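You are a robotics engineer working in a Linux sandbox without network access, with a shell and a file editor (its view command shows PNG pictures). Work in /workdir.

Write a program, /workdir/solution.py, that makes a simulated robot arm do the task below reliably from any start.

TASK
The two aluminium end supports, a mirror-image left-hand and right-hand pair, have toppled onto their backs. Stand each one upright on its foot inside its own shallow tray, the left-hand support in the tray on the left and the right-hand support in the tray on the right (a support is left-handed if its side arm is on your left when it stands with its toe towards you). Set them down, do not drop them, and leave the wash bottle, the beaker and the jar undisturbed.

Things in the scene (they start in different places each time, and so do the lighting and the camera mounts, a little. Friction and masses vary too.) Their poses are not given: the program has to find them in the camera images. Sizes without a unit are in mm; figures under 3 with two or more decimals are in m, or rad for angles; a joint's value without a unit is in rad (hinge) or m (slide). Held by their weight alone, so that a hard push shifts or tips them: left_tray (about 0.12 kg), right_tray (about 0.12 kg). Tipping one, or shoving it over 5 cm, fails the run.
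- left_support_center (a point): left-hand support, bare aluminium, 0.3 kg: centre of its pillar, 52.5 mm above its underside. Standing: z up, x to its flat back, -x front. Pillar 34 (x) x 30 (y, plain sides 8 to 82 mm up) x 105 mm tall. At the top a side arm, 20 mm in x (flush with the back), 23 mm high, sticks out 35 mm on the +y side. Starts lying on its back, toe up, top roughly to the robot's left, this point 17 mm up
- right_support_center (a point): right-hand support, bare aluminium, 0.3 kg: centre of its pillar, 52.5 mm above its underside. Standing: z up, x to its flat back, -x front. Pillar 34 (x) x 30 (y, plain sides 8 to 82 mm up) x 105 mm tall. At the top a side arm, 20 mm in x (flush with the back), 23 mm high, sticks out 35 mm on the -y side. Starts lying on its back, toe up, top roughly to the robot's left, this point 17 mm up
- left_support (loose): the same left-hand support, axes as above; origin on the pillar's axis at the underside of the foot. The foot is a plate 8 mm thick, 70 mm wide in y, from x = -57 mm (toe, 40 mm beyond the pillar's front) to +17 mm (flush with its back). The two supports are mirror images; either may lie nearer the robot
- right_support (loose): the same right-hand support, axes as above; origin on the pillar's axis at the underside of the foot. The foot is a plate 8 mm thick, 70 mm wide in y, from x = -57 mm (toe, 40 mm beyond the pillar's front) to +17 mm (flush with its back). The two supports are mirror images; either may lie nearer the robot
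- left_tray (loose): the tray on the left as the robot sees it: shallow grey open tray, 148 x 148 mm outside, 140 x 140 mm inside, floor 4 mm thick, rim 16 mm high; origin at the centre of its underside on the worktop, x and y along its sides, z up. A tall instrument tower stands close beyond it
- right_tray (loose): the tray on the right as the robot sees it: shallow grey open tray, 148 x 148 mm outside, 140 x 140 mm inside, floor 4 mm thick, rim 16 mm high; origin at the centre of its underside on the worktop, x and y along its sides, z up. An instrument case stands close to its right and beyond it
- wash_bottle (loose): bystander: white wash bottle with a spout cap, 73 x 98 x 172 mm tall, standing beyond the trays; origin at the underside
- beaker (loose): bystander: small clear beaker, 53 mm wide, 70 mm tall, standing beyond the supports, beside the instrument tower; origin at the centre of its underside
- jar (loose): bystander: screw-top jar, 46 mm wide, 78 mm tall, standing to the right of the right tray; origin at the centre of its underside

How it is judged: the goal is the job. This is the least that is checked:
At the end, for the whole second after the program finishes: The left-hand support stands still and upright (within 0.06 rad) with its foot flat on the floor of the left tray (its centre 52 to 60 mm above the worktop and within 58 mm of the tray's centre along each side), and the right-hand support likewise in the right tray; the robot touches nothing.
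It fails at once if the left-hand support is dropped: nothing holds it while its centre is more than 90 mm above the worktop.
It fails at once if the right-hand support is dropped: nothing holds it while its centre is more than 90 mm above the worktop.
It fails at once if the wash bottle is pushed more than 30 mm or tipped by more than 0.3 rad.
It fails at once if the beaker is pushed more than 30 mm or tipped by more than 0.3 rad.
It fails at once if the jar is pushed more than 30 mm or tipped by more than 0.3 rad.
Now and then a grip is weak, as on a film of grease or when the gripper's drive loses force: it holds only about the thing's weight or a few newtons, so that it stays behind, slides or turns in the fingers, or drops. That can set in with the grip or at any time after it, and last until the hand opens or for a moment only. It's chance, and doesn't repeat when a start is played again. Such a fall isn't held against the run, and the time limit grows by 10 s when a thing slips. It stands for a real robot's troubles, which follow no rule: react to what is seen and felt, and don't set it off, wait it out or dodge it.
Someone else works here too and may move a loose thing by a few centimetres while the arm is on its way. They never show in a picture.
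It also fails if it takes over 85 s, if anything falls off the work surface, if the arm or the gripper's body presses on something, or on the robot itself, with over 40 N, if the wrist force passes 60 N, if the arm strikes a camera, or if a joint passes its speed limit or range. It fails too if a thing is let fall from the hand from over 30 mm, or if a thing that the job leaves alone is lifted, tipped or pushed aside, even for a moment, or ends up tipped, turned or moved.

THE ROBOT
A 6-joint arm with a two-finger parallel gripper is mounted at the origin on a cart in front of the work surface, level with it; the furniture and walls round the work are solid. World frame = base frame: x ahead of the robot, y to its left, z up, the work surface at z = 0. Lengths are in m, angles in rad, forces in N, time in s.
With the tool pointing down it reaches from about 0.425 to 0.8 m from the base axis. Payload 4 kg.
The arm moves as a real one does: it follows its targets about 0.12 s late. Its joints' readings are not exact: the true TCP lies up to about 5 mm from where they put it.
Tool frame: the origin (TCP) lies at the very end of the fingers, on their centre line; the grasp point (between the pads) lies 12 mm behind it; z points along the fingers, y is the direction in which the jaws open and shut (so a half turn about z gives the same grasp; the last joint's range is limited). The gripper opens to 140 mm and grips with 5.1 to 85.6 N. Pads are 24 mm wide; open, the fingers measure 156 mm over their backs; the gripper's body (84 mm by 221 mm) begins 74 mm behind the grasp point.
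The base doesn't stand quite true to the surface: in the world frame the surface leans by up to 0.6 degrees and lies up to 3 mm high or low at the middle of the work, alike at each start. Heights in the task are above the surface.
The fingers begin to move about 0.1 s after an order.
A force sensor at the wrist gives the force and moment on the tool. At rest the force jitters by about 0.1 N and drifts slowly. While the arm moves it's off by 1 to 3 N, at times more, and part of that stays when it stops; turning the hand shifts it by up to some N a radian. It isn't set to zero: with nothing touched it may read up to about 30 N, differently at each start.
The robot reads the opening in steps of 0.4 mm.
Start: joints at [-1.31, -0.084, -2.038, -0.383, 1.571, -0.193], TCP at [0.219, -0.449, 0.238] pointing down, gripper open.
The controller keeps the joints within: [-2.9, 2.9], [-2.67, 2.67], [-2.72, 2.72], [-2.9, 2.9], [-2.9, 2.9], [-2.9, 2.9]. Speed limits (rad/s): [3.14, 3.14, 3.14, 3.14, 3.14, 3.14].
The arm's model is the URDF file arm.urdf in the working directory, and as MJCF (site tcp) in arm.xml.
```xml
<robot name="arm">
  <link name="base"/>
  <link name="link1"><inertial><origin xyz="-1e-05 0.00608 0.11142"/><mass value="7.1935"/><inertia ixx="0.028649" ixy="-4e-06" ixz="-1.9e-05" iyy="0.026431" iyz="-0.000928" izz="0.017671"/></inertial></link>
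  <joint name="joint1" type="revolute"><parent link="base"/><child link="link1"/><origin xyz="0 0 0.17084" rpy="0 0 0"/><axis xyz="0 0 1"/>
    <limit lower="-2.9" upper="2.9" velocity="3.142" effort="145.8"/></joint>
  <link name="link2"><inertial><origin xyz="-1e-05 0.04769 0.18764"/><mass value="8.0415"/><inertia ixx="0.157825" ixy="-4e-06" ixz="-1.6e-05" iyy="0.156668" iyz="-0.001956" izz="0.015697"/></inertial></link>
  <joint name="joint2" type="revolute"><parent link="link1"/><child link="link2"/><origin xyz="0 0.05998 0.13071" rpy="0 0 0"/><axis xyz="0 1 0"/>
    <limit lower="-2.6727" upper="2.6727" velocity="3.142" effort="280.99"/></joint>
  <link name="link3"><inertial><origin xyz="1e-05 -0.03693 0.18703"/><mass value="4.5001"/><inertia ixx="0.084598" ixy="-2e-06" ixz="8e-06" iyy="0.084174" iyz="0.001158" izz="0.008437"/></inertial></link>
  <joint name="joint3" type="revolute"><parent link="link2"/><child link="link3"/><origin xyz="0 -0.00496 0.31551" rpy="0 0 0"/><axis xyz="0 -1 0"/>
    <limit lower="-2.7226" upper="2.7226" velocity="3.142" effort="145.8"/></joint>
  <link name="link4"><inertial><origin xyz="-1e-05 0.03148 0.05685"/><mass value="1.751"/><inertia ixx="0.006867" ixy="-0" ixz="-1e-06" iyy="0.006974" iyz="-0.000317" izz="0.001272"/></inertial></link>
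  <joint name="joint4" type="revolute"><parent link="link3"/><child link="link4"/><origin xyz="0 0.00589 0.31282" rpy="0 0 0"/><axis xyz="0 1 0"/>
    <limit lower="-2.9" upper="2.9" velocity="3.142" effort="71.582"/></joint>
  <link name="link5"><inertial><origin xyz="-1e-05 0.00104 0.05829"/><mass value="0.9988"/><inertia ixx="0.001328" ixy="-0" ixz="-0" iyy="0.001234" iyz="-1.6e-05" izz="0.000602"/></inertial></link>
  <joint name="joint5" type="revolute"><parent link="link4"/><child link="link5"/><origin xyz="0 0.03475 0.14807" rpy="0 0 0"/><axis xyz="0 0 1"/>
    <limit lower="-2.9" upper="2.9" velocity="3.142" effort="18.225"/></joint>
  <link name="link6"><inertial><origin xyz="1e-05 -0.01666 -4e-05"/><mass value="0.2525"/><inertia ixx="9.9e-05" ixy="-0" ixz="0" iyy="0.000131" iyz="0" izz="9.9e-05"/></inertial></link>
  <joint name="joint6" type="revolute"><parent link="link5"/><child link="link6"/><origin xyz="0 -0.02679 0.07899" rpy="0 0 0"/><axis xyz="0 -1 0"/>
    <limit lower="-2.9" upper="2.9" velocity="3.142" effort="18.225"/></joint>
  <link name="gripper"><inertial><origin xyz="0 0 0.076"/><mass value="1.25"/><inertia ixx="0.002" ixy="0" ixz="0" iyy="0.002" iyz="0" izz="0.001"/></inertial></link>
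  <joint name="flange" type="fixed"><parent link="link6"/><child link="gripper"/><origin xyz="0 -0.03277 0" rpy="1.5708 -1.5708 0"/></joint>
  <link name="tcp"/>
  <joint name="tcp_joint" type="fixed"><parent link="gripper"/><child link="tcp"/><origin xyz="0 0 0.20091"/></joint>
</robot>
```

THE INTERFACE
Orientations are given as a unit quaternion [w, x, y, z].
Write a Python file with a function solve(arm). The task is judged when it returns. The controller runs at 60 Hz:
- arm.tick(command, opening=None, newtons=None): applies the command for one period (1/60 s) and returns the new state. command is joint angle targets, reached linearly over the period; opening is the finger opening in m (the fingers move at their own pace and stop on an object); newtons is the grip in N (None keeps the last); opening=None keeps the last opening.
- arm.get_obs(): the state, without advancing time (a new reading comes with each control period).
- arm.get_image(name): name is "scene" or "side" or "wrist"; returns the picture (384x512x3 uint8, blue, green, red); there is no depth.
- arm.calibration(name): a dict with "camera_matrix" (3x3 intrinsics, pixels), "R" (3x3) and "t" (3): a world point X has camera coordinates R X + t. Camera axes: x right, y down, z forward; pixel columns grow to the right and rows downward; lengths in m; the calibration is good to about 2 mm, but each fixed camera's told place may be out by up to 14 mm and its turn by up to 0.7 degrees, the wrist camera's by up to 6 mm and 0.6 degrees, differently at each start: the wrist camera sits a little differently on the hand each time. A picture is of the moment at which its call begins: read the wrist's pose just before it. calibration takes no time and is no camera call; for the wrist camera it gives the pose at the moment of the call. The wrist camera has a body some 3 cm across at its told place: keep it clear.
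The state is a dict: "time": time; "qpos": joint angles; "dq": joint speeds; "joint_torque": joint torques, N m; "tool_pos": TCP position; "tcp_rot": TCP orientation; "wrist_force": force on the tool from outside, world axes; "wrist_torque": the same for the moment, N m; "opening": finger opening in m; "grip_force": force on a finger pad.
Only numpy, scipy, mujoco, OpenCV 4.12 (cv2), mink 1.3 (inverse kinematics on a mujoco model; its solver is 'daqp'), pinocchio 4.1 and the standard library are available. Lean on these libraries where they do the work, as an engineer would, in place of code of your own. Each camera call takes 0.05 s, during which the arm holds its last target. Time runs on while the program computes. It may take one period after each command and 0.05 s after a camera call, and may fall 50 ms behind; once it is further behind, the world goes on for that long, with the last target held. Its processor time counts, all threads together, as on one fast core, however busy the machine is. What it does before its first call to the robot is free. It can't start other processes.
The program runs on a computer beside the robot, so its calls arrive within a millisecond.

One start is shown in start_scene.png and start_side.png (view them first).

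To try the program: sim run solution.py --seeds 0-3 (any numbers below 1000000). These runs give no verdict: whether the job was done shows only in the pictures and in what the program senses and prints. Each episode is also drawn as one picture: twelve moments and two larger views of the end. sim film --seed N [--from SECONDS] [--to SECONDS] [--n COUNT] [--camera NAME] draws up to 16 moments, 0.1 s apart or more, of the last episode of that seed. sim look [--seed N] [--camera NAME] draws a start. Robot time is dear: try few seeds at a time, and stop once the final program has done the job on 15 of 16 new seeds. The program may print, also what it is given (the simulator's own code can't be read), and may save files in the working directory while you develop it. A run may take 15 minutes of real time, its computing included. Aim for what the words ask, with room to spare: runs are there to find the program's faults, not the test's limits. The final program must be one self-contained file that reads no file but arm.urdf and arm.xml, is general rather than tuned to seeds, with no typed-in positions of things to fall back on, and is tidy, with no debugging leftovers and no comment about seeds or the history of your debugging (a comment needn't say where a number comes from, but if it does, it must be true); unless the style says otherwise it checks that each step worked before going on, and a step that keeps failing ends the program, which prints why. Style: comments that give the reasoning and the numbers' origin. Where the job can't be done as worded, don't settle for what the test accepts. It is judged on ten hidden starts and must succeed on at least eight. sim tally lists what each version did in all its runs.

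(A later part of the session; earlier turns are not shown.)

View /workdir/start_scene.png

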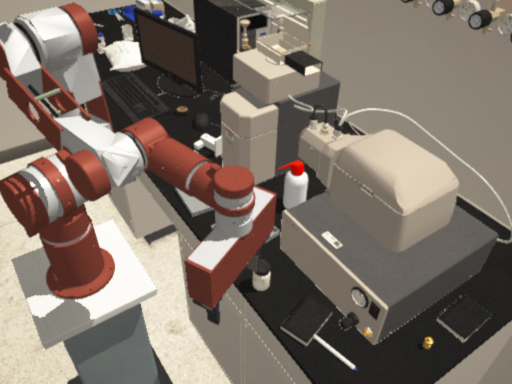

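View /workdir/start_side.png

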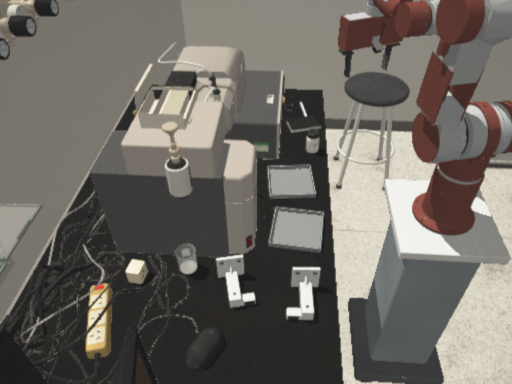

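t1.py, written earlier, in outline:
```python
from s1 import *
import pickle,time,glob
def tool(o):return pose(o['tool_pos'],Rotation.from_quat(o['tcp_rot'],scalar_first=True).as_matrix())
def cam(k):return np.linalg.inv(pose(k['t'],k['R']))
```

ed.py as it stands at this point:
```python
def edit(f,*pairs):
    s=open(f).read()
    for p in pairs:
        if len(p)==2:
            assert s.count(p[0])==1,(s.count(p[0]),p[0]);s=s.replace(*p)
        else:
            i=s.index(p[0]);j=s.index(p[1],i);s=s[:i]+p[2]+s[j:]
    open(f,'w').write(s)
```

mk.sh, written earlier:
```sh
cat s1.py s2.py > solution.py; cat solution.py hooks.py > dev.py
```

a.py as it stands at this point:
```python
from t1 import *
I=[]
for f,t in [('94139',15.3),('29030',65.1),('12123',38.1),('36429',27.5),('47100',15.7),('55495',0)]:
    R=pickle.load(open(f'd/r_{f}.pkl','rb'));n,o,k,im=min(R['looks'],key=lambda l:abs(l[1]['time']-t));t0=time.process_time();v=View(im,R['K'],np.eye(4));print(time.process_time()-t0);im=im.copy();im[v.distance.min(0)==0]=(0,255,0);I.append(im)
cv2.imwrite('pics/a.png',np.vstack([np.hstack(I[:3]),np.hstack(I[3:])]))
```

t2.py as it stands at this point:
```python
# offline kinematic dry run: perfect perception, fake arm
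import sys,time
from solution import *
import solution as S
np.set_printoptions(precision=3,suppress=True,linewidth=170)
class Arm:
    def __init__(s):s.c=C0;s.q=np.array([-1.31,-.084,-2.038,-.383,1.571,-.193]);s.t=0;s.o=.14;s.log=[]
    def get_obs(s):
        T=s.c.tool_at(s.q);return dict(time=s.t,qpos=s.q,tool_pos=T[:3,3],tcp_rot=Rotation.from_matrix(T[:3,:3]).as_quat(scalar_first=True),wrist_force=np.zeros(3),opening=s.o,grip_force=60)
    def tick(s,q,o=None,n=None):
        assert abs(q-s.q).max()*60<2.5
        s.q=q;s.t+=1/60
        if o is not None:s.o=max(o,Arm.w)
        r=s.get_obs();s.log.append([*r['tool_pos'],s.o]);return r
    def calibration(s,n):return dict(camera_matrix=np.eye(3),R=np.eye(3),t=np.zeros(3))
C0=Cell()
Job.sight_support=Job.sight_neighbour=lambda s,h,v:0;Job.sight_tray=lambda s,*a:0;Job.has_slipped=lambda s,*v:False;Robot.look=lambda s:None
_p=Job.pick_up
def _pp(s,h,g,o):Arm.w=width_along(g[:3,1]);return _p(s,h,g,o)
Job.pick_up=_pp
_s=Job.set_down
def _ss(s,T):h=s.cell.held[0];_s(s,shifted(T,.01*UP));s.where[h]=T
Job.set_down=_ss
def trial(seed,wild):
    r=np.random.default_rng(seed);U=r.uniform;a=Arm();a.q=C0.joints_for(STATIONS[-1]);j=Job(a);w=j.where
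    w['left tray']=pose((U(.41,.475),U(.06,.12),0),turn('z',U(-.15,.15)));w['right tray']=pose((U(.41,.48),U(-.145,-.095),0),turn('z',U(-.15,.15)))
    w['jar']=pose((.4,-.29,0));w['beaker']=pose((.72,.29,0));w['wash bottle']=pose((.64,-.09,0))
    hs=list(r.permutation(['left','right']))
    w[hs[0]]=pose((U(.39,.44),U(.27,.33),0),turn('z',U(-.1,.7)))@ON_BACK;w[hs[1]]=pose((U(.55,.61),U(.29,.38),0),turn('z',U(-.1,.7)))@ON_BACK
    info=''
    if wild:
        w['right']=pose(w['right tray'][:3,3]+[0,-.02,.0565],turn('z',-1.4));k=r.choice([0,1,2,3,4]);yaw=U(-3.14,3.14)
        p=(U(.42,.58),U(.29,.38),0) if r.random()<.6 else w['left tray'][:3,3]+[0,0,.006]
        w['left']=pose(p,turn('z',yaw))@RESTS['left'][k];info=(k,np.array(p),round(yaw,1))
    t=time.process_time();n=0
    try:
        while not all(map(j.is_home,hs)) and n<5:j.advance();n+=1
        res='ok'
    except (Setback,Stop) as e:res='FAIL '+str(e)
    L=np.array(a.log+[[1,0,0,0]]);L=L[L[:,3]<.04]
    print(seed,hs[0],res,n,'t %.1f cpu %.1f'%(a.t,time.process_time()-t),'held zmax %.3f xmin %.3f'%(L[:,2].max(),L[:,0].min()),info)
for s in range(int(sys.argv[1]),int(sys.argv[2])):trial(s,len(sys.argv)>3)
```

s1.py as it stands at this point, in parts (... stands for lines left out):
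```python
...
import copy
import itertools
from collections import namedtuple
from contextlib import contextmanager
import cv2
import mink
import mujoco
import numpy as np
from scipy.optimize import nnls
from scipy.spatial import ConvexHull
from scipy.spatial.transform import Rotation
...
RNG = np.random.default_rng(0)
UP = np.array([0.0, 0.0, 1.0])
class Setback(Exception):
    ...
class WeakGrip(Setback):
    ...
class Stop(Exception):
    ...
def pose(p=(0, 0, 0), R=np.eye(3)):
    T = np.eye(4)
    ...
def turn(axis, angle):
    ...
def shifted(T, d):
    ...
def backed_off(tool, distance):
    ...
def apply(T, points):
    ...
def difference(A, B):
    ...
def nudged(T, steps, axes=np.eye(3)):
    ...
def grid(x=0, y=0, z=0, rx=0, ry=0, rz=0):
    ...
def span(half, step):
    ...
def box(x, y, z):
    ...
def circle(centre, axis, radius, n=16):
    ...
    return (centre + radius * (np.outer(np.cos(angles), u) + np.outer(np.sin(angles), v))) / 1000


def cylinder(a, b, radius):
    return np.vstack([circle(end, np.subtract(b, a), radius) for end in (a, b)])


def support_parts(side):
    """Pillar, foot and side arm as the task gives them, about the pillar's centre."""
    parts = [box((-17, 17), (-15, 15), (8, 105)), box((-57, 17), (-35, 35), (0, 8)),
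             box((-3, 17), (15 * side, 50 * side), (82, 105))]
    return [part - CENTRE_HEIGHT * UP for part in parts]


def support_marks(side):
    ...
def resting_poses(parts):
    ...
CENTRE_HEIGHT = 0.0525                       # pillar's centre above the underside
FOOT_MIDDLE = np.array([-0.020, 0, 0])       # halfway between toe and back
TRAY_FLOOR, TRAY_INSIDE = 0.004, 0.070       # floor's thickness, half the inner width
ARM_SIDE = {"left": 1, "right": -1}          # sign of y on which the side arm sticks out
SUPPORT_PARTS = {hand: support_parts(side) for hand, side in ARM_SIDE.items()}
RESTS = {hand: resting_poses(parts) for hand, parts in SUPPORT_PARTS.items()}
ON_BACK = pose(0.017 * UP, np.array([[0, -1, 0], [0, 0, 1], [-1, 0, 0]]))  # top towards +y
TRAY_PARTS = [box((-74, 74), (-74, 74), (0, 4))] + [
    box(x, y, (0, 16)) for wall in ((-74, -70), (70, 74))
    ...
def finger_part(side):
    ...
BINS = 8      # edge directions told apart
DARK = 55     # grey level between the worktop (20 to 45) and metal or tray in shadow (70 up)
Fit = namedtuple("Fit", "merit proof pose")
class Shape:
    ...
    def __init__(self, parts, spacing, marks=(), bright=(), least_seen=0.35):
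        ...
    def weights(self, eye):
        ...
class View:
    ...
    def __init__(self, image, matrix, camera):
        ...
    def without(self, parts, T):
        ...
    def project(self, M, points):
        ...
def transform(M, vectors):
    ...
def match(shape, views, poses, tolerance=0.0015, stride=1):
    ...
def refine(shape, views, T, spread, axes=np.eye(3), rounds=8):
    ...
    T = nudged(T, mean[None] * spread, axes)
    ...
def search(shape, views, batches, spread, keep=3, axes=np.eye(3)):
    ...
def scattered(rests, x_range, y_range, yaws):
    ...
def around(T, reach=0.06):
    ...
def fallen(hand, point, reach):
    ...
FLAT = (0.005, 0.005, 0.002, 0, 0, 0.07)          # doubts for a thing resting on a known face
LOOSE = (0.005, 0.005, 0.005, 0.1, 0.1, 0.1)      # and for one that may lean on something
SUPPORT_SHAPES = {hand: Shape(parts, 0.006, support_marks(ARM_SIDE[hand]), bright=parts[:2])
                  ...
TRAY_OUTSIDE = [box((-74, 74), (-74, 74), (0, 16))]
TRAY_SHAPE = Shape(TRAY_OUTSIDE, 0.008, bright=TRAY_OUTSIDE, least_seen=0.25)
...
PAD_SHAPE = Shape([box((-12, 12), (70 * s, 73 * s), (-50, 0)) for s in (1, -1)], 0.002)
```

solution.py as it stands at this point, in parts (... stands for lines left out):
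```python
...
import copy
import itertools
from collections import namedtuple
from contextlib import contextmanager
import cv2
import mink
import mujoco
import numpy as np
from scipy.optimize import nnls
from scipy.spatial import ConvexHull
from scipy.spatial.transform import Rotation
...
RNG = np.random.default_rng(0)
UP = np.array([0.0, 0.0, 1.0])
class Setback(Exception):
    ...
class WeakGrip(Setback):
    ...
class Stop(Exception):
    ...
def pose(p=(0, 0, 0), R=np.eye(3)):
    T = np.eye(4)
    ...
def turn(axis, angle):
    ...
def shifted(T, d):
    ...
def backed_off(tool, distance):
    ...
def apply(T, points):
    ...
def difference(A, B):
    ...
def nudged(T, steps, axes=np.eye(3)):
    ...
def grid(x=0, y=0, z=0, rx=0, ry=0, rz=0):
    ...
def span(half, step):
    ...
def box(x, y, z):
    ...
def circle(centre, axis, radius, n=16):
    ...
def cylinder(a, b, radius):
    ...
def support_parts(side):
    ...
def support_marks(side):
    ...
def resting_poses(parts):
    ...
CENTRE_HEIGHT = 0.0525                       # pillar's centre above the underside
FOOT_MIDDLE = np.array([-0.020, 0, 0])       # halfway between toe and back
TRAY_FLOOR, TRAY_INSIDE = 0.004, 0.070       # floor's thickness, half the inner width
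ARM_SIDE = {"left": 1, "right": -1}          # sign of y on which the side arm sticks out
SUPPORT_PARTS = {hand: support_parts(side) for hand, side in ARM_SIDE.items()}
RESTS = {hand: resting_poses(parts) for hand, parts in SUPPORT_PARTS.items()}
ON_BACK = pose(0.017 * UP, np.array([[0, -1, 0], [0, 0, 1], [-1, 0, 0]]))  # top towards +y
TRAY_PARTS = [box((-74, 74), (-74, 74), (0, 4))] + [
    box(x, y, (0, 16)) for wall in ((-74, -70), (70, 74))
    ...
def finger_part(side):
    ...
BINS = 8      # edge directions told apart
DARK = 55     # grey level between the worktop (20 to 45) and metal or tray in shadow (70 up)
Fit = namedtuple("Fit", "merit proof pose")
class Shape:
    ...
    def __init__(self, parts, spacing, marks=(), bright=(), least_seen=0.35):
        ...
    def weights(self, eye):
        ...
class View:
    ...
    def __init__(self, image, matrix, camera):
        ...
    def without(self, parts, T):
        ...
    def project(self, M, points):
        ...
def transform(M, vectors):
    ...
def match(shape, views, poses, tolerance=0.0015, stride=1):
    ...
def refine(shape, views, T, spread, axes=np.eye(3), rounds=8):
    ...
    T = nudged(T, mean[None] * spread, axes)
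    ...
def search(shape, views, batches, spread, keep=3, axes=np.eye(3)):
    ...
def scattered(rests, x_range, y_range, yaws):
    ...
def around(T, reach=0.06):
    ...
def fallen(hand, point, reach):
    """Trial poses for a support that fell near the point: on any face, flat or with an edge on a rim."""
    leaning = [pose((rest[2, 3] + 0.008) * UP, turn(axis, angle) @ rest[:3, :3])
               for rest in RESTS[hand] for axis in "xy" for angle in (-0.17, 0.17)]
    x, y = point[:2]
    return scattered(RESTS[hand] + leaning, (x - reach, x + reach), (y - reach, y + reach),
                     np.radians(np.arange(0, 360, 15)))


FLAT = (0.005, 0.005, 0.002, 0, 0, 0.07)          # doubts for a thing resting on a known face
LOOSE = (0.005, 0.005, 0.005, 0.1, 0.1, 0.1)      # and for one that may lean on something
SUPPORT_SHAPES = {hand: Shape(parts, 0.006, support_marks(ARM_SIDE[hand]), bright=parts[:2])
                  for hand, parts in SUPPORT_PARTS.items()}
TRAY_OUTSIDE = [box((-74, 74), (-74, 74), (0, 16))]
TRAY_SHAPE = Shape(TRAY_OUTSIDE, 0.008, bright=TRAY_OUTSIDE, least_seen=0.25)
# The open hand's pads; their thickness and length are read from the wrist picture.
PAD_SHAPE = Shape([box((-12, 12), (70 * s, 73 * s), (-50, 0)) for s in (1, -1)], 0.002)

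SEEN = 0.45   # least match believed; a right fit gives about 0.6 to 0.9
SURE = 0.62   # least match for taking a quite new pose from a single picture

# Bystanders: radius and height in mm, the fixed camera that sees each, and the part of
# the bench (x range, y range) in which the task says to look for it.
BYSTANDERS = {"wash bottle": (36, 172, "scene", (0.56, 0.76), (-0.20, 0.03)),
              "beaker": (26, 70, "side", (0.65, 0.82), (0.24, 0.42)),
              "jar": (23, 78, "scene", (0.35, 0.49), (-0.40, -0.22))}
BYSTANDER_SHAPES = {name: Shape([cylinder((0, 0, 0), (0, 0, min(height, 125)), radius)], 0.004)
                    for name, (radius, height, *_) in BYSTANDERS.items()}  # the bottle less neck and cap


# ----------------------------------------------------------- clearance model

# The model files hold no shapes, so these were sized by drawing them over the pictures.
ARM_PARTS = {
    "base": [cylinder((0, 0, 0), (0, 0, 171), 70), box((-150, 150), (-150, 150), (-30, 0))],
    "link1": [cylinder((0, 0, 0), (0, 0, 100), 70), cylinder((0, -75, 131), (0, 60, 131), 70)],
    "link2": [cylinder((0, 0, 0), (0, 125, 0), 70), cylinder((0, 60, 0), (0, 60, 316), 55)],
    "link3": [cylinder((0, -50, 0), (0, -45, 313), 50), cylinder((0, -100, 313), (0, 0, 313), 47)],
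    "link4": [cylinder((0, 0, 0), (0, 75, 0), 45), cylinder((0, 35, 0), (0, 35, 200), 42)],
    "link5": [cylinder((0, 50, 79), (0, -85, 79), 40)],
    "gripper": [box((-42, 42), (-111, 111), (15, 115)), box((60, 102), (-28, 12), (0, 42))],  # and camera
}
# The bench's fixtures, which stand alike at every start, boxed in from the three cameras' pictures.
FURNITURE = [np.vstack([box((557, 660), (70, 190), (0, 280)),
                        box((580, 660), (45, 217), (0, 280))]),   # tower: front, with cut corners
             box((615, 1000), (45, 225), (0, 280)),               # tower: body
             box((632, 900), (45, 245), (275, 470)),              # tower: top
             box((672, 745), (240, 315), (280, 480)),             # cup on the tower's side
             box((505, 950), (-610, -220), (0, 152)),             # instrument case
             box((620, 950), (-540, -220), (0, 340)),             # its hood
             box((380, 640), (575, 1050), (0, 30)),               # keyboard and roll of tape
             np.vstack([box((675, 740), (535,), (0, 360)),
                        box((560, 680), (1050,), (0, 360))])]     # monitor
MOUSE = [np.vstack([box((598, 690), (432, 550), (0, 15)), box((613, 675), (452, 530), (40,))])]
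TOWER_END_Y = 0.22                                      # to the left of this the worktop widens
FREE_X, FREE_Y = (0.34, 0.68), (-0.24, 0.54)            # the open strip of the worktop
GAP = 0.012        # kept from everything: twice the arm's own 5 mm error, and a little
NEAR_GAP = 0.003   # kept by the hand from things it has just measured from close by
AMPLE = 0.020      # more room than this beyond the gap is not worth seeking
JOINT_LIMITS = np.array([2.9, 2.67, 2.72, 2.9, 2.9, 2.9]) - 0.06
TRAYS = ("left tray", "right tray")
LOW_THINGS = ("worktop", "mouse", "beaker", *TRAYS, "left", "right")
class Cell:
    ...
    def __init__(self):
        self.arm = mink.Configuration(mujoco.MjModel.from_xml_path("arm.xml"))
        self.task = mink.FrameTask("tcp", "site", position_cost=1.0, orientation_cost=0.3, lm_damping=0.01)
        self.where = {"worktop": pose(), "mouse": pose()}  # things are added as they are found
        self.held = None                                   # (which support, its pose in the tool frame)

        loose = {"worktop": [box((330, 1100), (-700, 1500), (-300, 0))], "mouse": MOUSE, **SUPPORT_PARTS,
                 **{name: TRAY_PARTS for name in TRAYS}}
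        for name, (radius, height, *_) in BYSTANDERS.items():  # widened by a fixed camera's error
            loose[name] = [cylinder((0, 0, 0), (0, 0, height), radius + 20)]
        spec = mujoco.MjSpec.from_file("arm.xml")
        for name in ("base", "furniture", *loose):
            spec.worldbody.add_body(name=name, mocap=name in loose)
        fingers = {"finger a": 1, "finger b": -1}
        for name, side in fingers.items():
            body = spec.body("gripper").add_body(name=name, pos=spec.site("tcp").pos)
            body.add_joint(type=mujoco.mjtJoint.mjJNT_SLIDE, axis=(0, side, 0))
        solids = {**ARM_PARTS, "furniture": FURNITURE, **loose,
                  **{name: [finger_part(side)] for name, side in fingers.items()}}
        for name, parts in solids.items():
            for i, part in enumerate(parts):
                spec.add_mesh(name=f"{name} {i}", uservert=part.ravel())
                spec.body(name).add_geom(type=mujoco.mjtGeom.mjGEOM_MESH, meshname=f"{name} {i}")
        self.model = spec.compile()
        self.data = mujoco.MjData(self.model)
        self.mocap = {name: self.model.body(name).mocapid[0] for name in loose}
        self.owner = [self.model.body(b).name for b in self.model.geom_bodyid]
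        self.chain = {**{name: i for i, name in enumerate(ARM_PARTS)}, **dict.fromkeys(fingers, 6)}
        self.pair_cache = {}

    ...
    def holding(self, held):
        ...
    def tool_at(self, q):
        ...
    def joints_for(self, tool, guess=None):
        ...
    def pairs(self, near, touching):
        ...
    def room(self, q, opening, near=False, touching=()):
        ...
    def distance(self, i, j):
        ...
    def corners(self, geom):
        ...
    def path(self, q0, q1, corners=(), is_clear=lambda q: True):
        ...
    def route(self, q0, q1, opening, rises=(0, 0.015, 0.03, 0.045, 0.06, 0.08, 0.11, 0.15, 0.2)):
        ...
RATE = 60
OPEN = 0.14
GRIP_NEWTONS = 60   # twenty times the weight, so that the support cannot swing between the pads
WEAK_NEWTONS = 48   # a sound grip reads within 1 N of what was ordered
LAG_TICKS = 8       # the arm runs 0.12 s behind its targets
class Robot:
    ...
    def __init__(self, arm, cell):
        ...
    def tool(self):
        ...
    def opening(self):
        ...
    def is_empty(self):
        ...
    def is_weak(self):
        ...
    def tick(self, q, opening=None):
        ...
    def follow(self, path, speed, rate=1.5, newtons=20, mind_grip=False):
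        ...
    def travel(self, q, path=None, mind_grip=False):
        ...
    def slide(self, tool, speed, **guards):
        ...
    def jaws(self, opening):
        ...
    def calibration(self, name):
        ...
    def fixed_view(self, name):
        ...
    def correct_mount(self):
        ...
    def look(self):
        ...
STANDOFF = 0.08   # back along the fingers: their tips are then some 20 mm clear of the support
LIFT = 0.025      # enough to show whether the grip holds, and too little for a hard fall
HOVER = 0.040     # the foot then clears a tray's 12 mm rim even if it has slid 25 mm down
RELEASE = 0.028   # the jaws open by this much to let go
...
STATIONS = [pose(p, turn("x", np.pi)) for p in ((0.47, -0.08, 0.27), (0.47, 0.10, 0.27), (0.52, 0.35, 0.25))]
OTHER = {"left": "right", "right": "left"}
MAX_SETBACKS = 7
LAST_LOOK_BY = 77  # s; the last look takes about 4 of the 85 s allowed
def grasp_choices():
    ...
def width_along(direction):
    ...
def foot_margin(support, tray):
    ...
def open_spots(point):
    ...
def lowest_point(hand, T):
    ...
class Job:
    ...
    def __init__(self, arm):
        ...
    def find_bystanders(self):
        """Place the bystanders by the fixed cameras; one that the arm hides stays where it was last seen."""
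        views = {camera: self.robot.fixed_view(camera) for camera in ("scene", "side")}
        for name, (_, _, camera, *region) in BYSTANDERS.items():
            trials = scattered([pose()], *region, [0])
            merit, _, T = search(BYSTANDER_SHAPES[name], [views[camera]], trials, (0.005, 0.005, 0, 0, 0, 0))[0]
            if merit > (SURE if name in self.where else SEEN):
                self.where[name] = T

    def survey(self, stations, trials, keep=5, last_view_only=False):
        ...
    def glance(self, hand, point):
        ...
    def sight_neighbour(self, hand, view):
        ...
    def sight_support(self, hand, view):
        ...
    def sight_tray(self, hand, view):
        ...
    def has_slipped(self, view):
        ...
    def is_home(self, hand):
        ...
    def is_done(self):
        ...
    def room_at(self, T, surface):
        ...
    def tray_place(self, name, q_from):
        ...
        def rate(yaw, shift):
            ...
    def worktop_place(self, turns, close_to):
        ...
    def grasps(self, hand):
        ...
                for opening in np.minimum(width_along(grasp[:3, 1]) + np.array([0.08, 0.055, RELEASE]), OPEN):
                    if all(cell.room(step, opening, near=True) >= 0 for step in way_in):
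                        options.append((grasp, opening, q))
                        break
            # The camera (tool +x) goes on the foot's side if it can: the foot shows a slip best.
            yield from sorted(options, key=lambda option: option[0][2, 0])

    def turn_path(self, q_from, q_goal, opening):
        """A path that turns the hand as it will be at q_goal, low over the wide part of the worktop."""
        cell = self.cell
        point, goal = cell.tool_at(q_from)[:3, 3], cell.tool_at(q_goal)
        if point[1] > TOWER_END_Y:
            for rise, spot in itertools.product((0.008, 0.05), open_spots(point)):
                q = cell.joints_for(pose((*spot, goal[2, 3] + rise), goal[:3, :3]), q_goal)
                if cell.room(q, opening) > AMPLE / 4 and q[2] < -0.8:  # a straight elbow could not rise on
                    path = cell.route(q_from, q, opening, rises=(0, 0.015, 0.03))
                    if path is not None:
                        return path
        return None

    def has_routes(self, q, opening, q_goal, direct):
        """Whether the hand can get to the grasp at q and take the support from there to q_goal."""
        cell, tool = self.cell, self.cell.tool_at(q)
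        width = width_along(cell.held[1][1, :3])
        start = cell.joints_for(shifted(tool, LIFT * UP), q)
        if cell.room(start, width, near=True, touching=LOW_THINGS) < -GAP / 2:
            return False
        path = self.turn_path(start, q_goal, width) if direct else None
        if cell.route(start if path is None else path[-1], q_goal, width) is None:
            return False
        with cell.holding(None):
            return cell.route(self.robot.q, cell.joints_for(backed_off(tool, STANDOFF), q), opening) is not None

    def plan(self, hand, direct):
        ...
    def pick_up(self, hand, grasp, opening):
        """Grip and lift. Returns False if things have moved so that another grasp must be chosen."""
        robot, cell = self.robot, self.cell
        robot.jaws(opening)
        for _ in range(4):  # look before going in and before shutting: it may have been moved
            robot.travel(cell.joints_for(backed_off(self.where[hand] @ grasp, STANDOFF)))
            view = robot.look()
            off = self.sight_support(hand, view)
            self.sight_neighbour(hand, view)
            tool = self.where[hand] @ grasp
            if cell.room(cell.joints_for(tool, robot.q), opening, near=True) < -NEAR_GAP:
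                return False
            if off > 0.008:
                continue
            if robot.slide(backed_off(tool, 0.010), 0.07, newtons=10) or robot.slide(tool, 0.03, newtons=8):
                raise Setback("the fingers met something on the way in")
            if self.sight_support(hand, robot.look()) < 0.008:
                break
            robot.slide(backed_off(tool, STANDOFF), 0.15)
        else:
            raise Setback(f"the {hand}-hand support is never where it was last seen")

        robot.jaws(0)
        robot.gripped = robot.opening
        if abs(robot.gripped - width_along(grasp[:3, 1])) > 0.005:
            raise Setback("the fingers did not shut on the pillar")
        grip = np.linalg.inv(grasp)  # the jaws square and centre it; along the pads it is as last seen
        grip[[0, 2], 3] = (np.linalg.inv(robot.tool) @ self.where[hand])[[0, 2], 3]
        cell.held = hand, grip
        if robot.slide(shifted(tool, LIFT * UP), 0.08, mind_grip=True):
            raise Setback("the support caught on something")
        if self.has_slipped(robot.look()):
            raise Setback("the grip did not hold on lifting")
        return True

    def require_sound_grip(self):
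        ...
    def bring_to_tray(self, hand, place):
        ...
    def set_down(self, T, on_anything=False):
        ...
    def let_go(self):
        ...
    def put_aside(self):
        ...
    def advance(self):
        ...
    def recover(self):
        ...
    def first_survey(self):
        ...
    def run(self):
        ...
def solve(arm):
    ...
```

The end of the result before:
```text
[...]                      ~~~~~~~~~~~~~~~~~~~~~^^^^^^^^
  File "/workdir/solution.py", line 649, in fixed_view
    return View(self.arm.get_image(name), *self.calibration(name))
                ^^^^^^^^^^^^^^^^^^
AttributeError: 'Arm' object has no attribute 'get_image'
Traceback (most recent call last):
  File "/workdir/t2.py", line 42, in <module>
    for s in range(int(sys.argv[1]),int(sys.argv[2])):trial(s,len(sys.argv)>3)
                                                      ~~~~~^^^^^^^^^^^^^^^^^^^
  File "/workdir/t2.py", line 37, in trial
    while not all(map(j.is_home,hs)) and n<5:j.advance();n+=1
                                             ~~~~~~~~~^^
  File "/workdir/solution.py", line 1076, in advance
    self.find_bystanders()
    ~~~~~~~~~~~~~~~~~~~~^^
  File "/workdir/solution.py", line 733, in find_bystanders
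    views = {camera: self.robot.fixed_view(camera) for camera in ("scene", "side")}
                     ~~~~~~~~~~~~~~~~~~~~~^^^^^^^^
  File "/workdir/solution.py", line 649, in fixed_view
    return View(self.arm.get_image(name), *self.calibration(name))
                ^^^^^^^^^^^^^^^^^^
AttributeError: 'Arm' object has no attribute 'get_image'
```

```bash
cd /workdir; sed -i 's/^Job.sight_support=/Job.find_bystanders=lambda s:0;Job.sight_support=/' t2.py; export OPENBLAS_NUM_THREADS=1; python3 t2.py 0 40 w >o3 & python3 t2.py 40 80 w >o2 & python3 - <<'E'
from solution import *
from t1 import drawfit
import glob,pickle
V=[];I=[]
for f in glob.glob('d/r_*')[:12]:
    n,o,k,im=pickle.load(open(f,'rb'))['looks'][1];V.append(View(im,k['camera_matrix'],np.linalg.inv(pose(k['t'],k['R']))));I.append(im)
res=[]
for r,h,sh,c in itertools.product((31,33,36),(110,120,130),(12,20),(15,17)):
    S=Shape([np.vstack([cylinder((0,0,0),(0,0,h),r),circle((0,0,h+sh),UP,20)]),cylinder((0,0,h+sh),(0,0,168),c)],.004)
    F=[search(S,[v],scattered([pose()],(.56,.76),(-.2,.03),[0]),(.005,.005,0,0,0,0))[0] for v in V];m=[x.merit for x in F];res.append((np.mean(m),min(m),r,h,sh,c,S,F))
res.sort(key=lambda a:-a[0])
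for a in res[:5]:print(a[:6])
S,F=res[0][6:];print(np.array([x.pose[:2,3] for x in F]).T);O=[]
for im,v,x in zip(I,V,F):
    im=cv2.resize(im,None,fx=4,fy=4);drawfit(im,v,S,x.pose,4);O.append(im[580:940,1060:1300])
cv2.imwrite('pics/a.png',np.vstack([np.hstack(O[:6]),np.hstack(O[6:])]))
E
wait; cat o2 o3 | grep -c FAIL; cat o2 o3|awk '/route/|| /ok/&&$8>4 || /FAIL/&&$12>4'; grep -oE '^ *(def|class) \w+' solution.py | sort | uniq -d; wc solution.py
```

View /workdir/pics/a.png

```text
(np.float64(0.6322935741907206), np.float64(0.5724139633333494), 36, 110, 20, 17)
(np.float64(0.6305935944259837), np.float64(0.5409424450846323), 36, 120, 20, 17)
(np.float64(0.6201620093190318), np.float64(0.5463249432721398), 36, 110, 20, 15)
(np.float64(0.6195949385585059), np.float64(0.5262583065390626), 36, 120, 20, 15)
(np.float64(0.6167228919274891), np.float64(0.5344092398920361), 36, 120, 12, 17)
[[ 0.6584  0.66    0.6388  0.6654  0.6549  0.6532  0.6497  0.6525  0.6476  0.6602  0.6575  0.6241]
 [-0.1039 -0.0981 -0.0988 -0.073  -0.0919 -0.0917 -0.1239 -0.0972 -0.1044 -0.0877 -0.0675 -0.1077]]
12
    def __init__
 1142  7401 58955 solution.py
```

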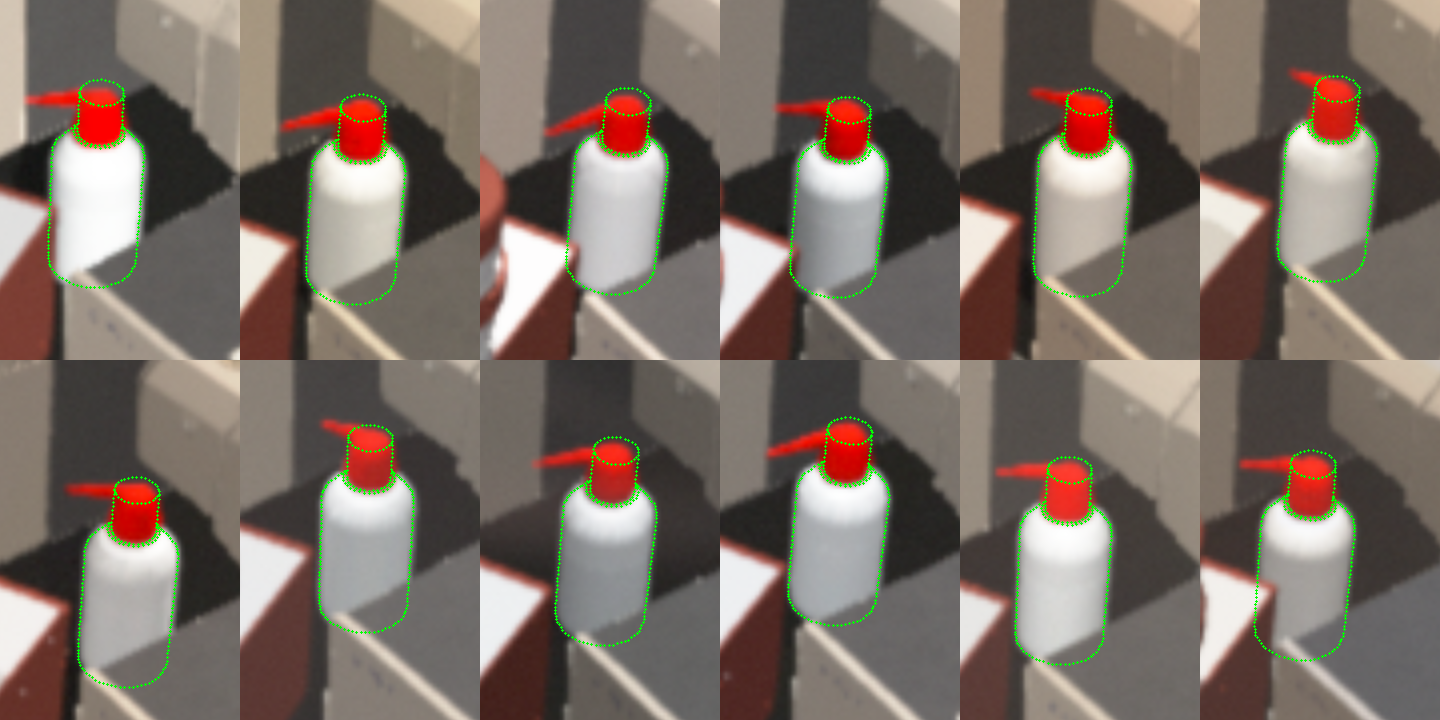

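```bash
cd /workdir; python3 - <<'E'
from ed import edit
edit('s2.py',
('# Bystanders: radius','\n\n# ----------------------------------------------------------- clearance','''# Each bystander's shape, the fixed camera that sees it, and the part of the bench (x range, y range)
# in which to look for it. Sizes are the task's; the bottle's shoulder and cap were fitted to pictures.
BOTTLE_PARTS = [np.vstack([post(36, 0, 110), circle((0, 0, 130), UP, 20)]), post(17, 130, 168)]
BYSTANDERS = {"wash bottle": (Shape(BOTTLE_PARTS, 0.004), "scene", (0.56, 0.76), (-0.20, 0.03)),
              "beaker": (Shape([post(26, 0, 70)], 0.004), "side", (0.65, 0.82), (0.22, 0.42)),
              "jar": (Shape([post(23, 0, 78)], 0.004), "scene", (0.34, 0.49), (-0.42, -0.22))}
'''),
('''        for name, (radius, height, *_) in BYSTANDERS.items():  # widened by a fixed camera's error
            loose[name] = [cylinder((0, 0, 0), (0, 0, height), radius + 20)]
''',''),
('**{name: TRAY_PARTS for name in TRAYS}}','**dict.fromkeys(TRAYS, TRAY_PARTS), **KEEP_OUT}'),
('TOWER_END_Y = 0.22 ','''# The bystanders' bodies, widened by 20 mm for a fixed camera's error, and the spout's 62 mm reach plus 8.
KEEP_OUT = {"wash bottle": [post(56, 0, 172), post(70, 150, 175)], "beaker": [post(46, 0, 70)], "jar": [post(43, 0, 78)]}
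TOWER_END_Y = 0.22 '''),
("             box((505, 950), (-610, -220), (0, 152)),             # instrument case\n","             CASE,                                                # instrument case\n"),
("FURNITURE = [","CASE = box((505, 950), (-610, -220), (0, 152))\nFURNITURE = ["),
("        for name, (_, _, camera, *region) in","        views[\"scene\"] = views[\"scene\"].without([CASE], pose())  # it hides the bottle's base\n        for name, (shape, camera, *region) in"),
("BYSTANDER_SHAPES[name]","shape"))
edit('s1.py',('def support_parts','''def post(radius, bottom, top):
    return cylinder((0, 0, bottom), (0, 0, top), radius)


def support_parts'''))
edit('t2.py',("pose((.64,-.09,0))","pose((U(.62,.665),U(-.125,-.07),0))"),("U(.41,.48)","U(.42,.468)"))
E
sh mk.sh; export OPENBLAS_NUM_THREADS=1; python3 t2.py 0 50 > o1 & python3 t2.py 50 100 > o2 & python3 t2.py 100 150 > o3; wait; cat o1 o2 o3| awk '/FAIL/ || $11>0.16 || $8>2.5 || $4>2'; cat o1 o2 o3 | grep -c ok
```

```text
57 left ok 3 t 39.1 cpu 1.9 held zmax 0.171 xmin 0.411 
150
```

```bash
cd /workdir; sim run solution.py --seeds 100-107 | tee f1; cat > ends.py <<'E'
import sys,re,cv2,numpy as np
I=[]
for s,f in re.findall(r'seed (\d+) drawn, picture: (\S+)',open(sys.argv[1]).read()):
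    im=cv2.imread(f);im=np.hstack([im[675:1075,:600],cv2.resize(im[790:1050,850:1045],(300,400))]);cv2.putText(im,s,(10,50),0,1,(0,255,255),2);I.append(im)
I+=[I[0]*0]*(len(I)%2);cv2.imwrite('pics/a.png',np.vstack([np.hstack(I[i:i+2]) for i in range(0,len(I),2)]))
E
python3 ends.py f1
```

View /workdir/pics/a.png

```text
seed 100: ran (43.49 s, 2.49 s of it while the program computed)
  peaks (forces smoothed over 0.04 s; joint_speed as a share of its limit): {'wrist_N': 6.0, 'joint_speed': 0.76}
  printed:
    Both supports were seen standing in their trays.
seed 101: ran (49.71 s, 2.71 s of it while the program computed)
  peaks (forces smoothed over 0.04 s; joint_speed as a share of its limit): {'wrist_N': 6.34, 'joint_speed': 0.76}
  printed:
    Setback at 26.8 s: the grip went weak.
    Both supports were seen standing in their trays.
seed 102: ran (51.41 s, 3.27 s of it while the program computed)
  peaks (forces smoothed over 0.04 s; joint_speed as a share of its limit): {'wrist_N': 5.62, 'joint_speed': 0.76}; upsets: ['left_support was moved 26 mm at 5.9 s']
  printed:
    Setback at 10.1 s: the grip went weak.
    Both supports were seen standing in their trays.
seed 103: ran (74.97 s, 27.78 s of it while the program computed)
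  peaks (forces smoothed over 0.04 s; joint_speed as a share of its limit): {'wrist_N': 5.7, 'joint_speed': 0.76}; upsets: ['left_support was moved 18 mm at 5.7 s']
  printed:
    Setback at 10.2 s: the grip went weak.
    Setback at 29.4 s: no grasp has room.
    Setback at 35.5 s: no grasp has room.
    Setback at 43.5 s: no grasp has room.
    Setback at 51.6 s: no grasp has room.
    Setback at 60.3 s: no grasp has room.
    Setback at 68.6 s: no grasp has room.
    Giving up: 7 setbacks, the last being that no grasp has room.
seed 104: ran (44.15 s, 2.35 s of it while the program computed)
  peaks (forces smoothed over 0.04 s; joint_speed as a share of its limit): {'wrist_N': 6.37, 'joint_speed': 0.76}
  printed:
    Both supports were seen standing in their trays.
seed 105: ran (43.55 s, 2.47 s of it while the program computed)
  peaks (forces smoothed over 0.04 s; joint_speed as a share of its limit): {'wrist_N': 6.22, 'joint_speed': 0.76}; upsets: ['left_support was moved 29 mm at 6.0 s']
  printed:
    Both supports were seen standing in their trays.
seed 106: ran (80.63 s, 37.66 s of it while the program computed)
  peaks (forces smoothed over 0.04 s; joint_speed as a share of its limit): {'wrist_N': 5.97, 'joint_speed': 0.76}
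  printed:
    Setback at 20.4 s: no grasp has room.
    Setback at 27.1 s: no grasp has room.
    Setback at 36.5 s: no grasp has room.
    Setback at 45.8 s: no grasp has room.
    Setback at 55.1 s: no grasp has room.
    Setback at 64.4 s: no grasp has room.
    Setback at 73.4 s: no grasp has room.
    Giving up: 7 setbacks, the last being that no grasp has room.
seed 107: ran (43.21 s, 2.58 s of it while the program computed)
  peaks (forces smoothed over 0.04 s; joint_speed as a share of its limit): {'wrist_N': 6.87, 'joint_speed': 0.76}
  printed:
    Both supports were seen standing in their trays.
seed 100 drawn, picture: /workdir/pics/film_36_100.png
seed 101 drawn, picture: /workdir/pics/film_36_101.png
seed 102 drawn, picture: /workdir/pics/film_36_102.png
seed 103 drawn, picture: /workdir/pics/film_36_103.png
seed 104 drawn, picture: /workdir/pics/film_36_104.png
seed 105 drawn, picture: /workdir/pics/film_36_105.png
seed 106 drawn, picture: /workdir/pics/film_36_106.png
seed 107 drawn, picture: /workdir/pics/film_36_107.png
8 run
```

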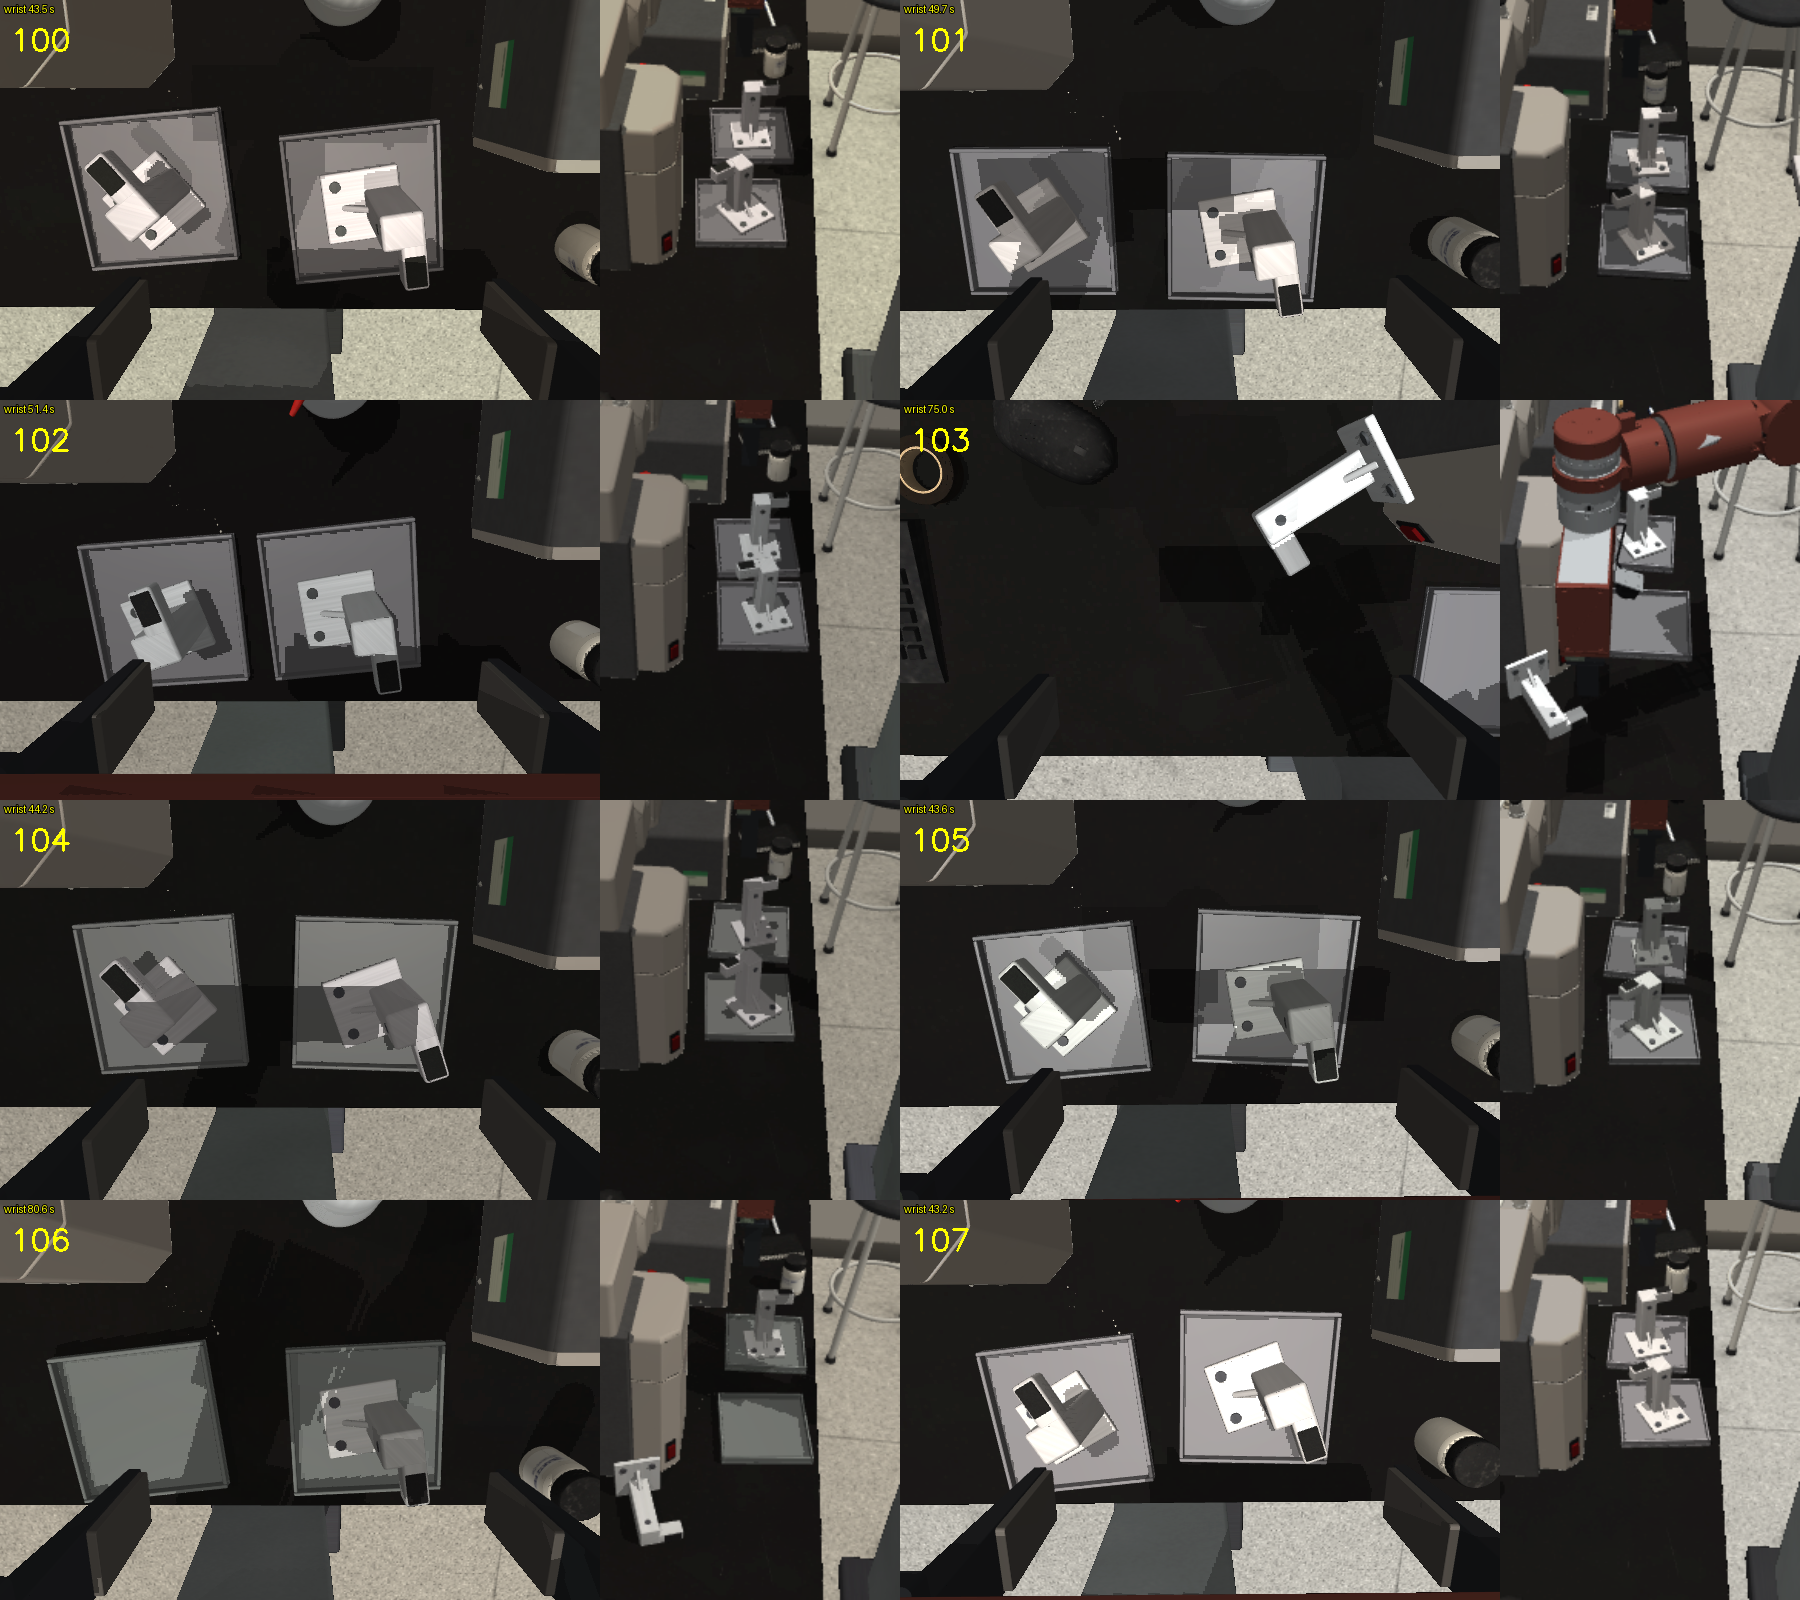

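```bash
cd /workdir; python3 - <<'E'
from ed import edit
edit('s2.py',
('    def turn_path','''    def lifted(self, q):
        """Joints for lifting from the grasp at q: straight up, or 15 mm aside if something stands close."""
        cell, tool = self.cell, self.cell.tool_at(q)
        asides = [np.zeros(3), *circle((0, 0, 0), UP, 15, 8)]
        options = [cell.joints_for(shifted(tool, LIFT * UP + aside), q) for aside in asides]
        return max(options, key=lambda option: min(0, cell.room(option, width_along(cell.held[1][1, :3]))))

    def turn_path'''),
('''        start = cell.joints_for(shifted(tool, LIFT * UP), q)
        if cell.room(start, width, near=True, touching=LOW_THINGS) < -GAP / 2:''','''        start = self.lifted(q)
        if cell.room(start, width) < NEAR_GAP - GAP:'''),
("robot.slide(shifted(tool, LIFT * UP), 0.08, mind_grip=True)","robot.slide(cell.tool_at(self.lifted(robot.q)), 0.08, mind_grip=True)"),
("options = [cell.joints_for(shifted(tool, LIFT * UP + aside), q) for aside in asides]\n        return max(options, key=lambda option: min(0, cell.room(option, width_along(cell.held[1][1, :3]))))",
"options = [cell.joints_for(shifted(tool, LIFT * UP + aside), q) for aside in asides]\n        return max([*options, q], key=lambda option: min(0, cell.room(option, width_along(cell.held[1][1, :3]))))"))
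edit('t2.py',("    w[hs[0]]=","    info=''","""    w['beaker']=pose((U(.715,.75),U(.245,.285),0))
    while True:
        w[hs[0]]=pose((U(.39,.44),U(.27,.35),-.004),turn('z',U(0,.66)))@ON_BACK;w[hs[1]]=pose((U(.56,.61),U(.272,.35),-.002),turn('z',U(0,.66)))@ON_BACK
        an=U(0,6.3);w['left']=shifted(w['left'],U(.015,.038)*np.array([np.cos(an),np.sin(an),0]))
        c=j.cell;c.room(a.q,.14);O=list(enumerate(c.owner))
        if min(c.distance(i,k)+(.006 if y=='furniture' else 0) for i,x in O if x in hs for k,y in O if y!=x and y in('furniture','left','right','left tray','mouse'))>0.001:break
    if len(sys.argv)<3:print(w['left'][:3,3],w['right'][:3,3])
"""),("    info=''","    info=(w['left'][:2,3],w['left'][0,2].round(2),w['right'][:2,3],w['right'][0,2].round(2),w['beaker'][:2,3])"))
E
sh mk.sh; export OPENBLAS_NUM_THREADS=1; python3 t2.py 0 70 > o1 & python3 t2.py 70 140 > o2 & python3 t2.py 140 210 > o3 & python3 t2.py 210 280 > o4; wait; cat o1 o2 o3 o4| awk '/FAIL/ || $11>0.16 || $8>3 || $4>2'; cat o1 o2 o3 o4| grep -c ok
```

```text
16 right ok 3 t 38.6 cpu 0.7 held zmax 0.091 xmin 0.431 (array([0.62 , 0.369]), np.float64(-0.42), array([0.425, 0.282]), np.float64(-0.44), array([0.743, 0.252]))
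68 left ok 2 t 29.2 cpu 3.6 held zmax 0.171 xmin 0.405 (array([0.401, 0.332]), np.float64(-0.35), array([0.576, 0.272]), np.float64(-0.27), array([0.721, 0.252]))
280
```

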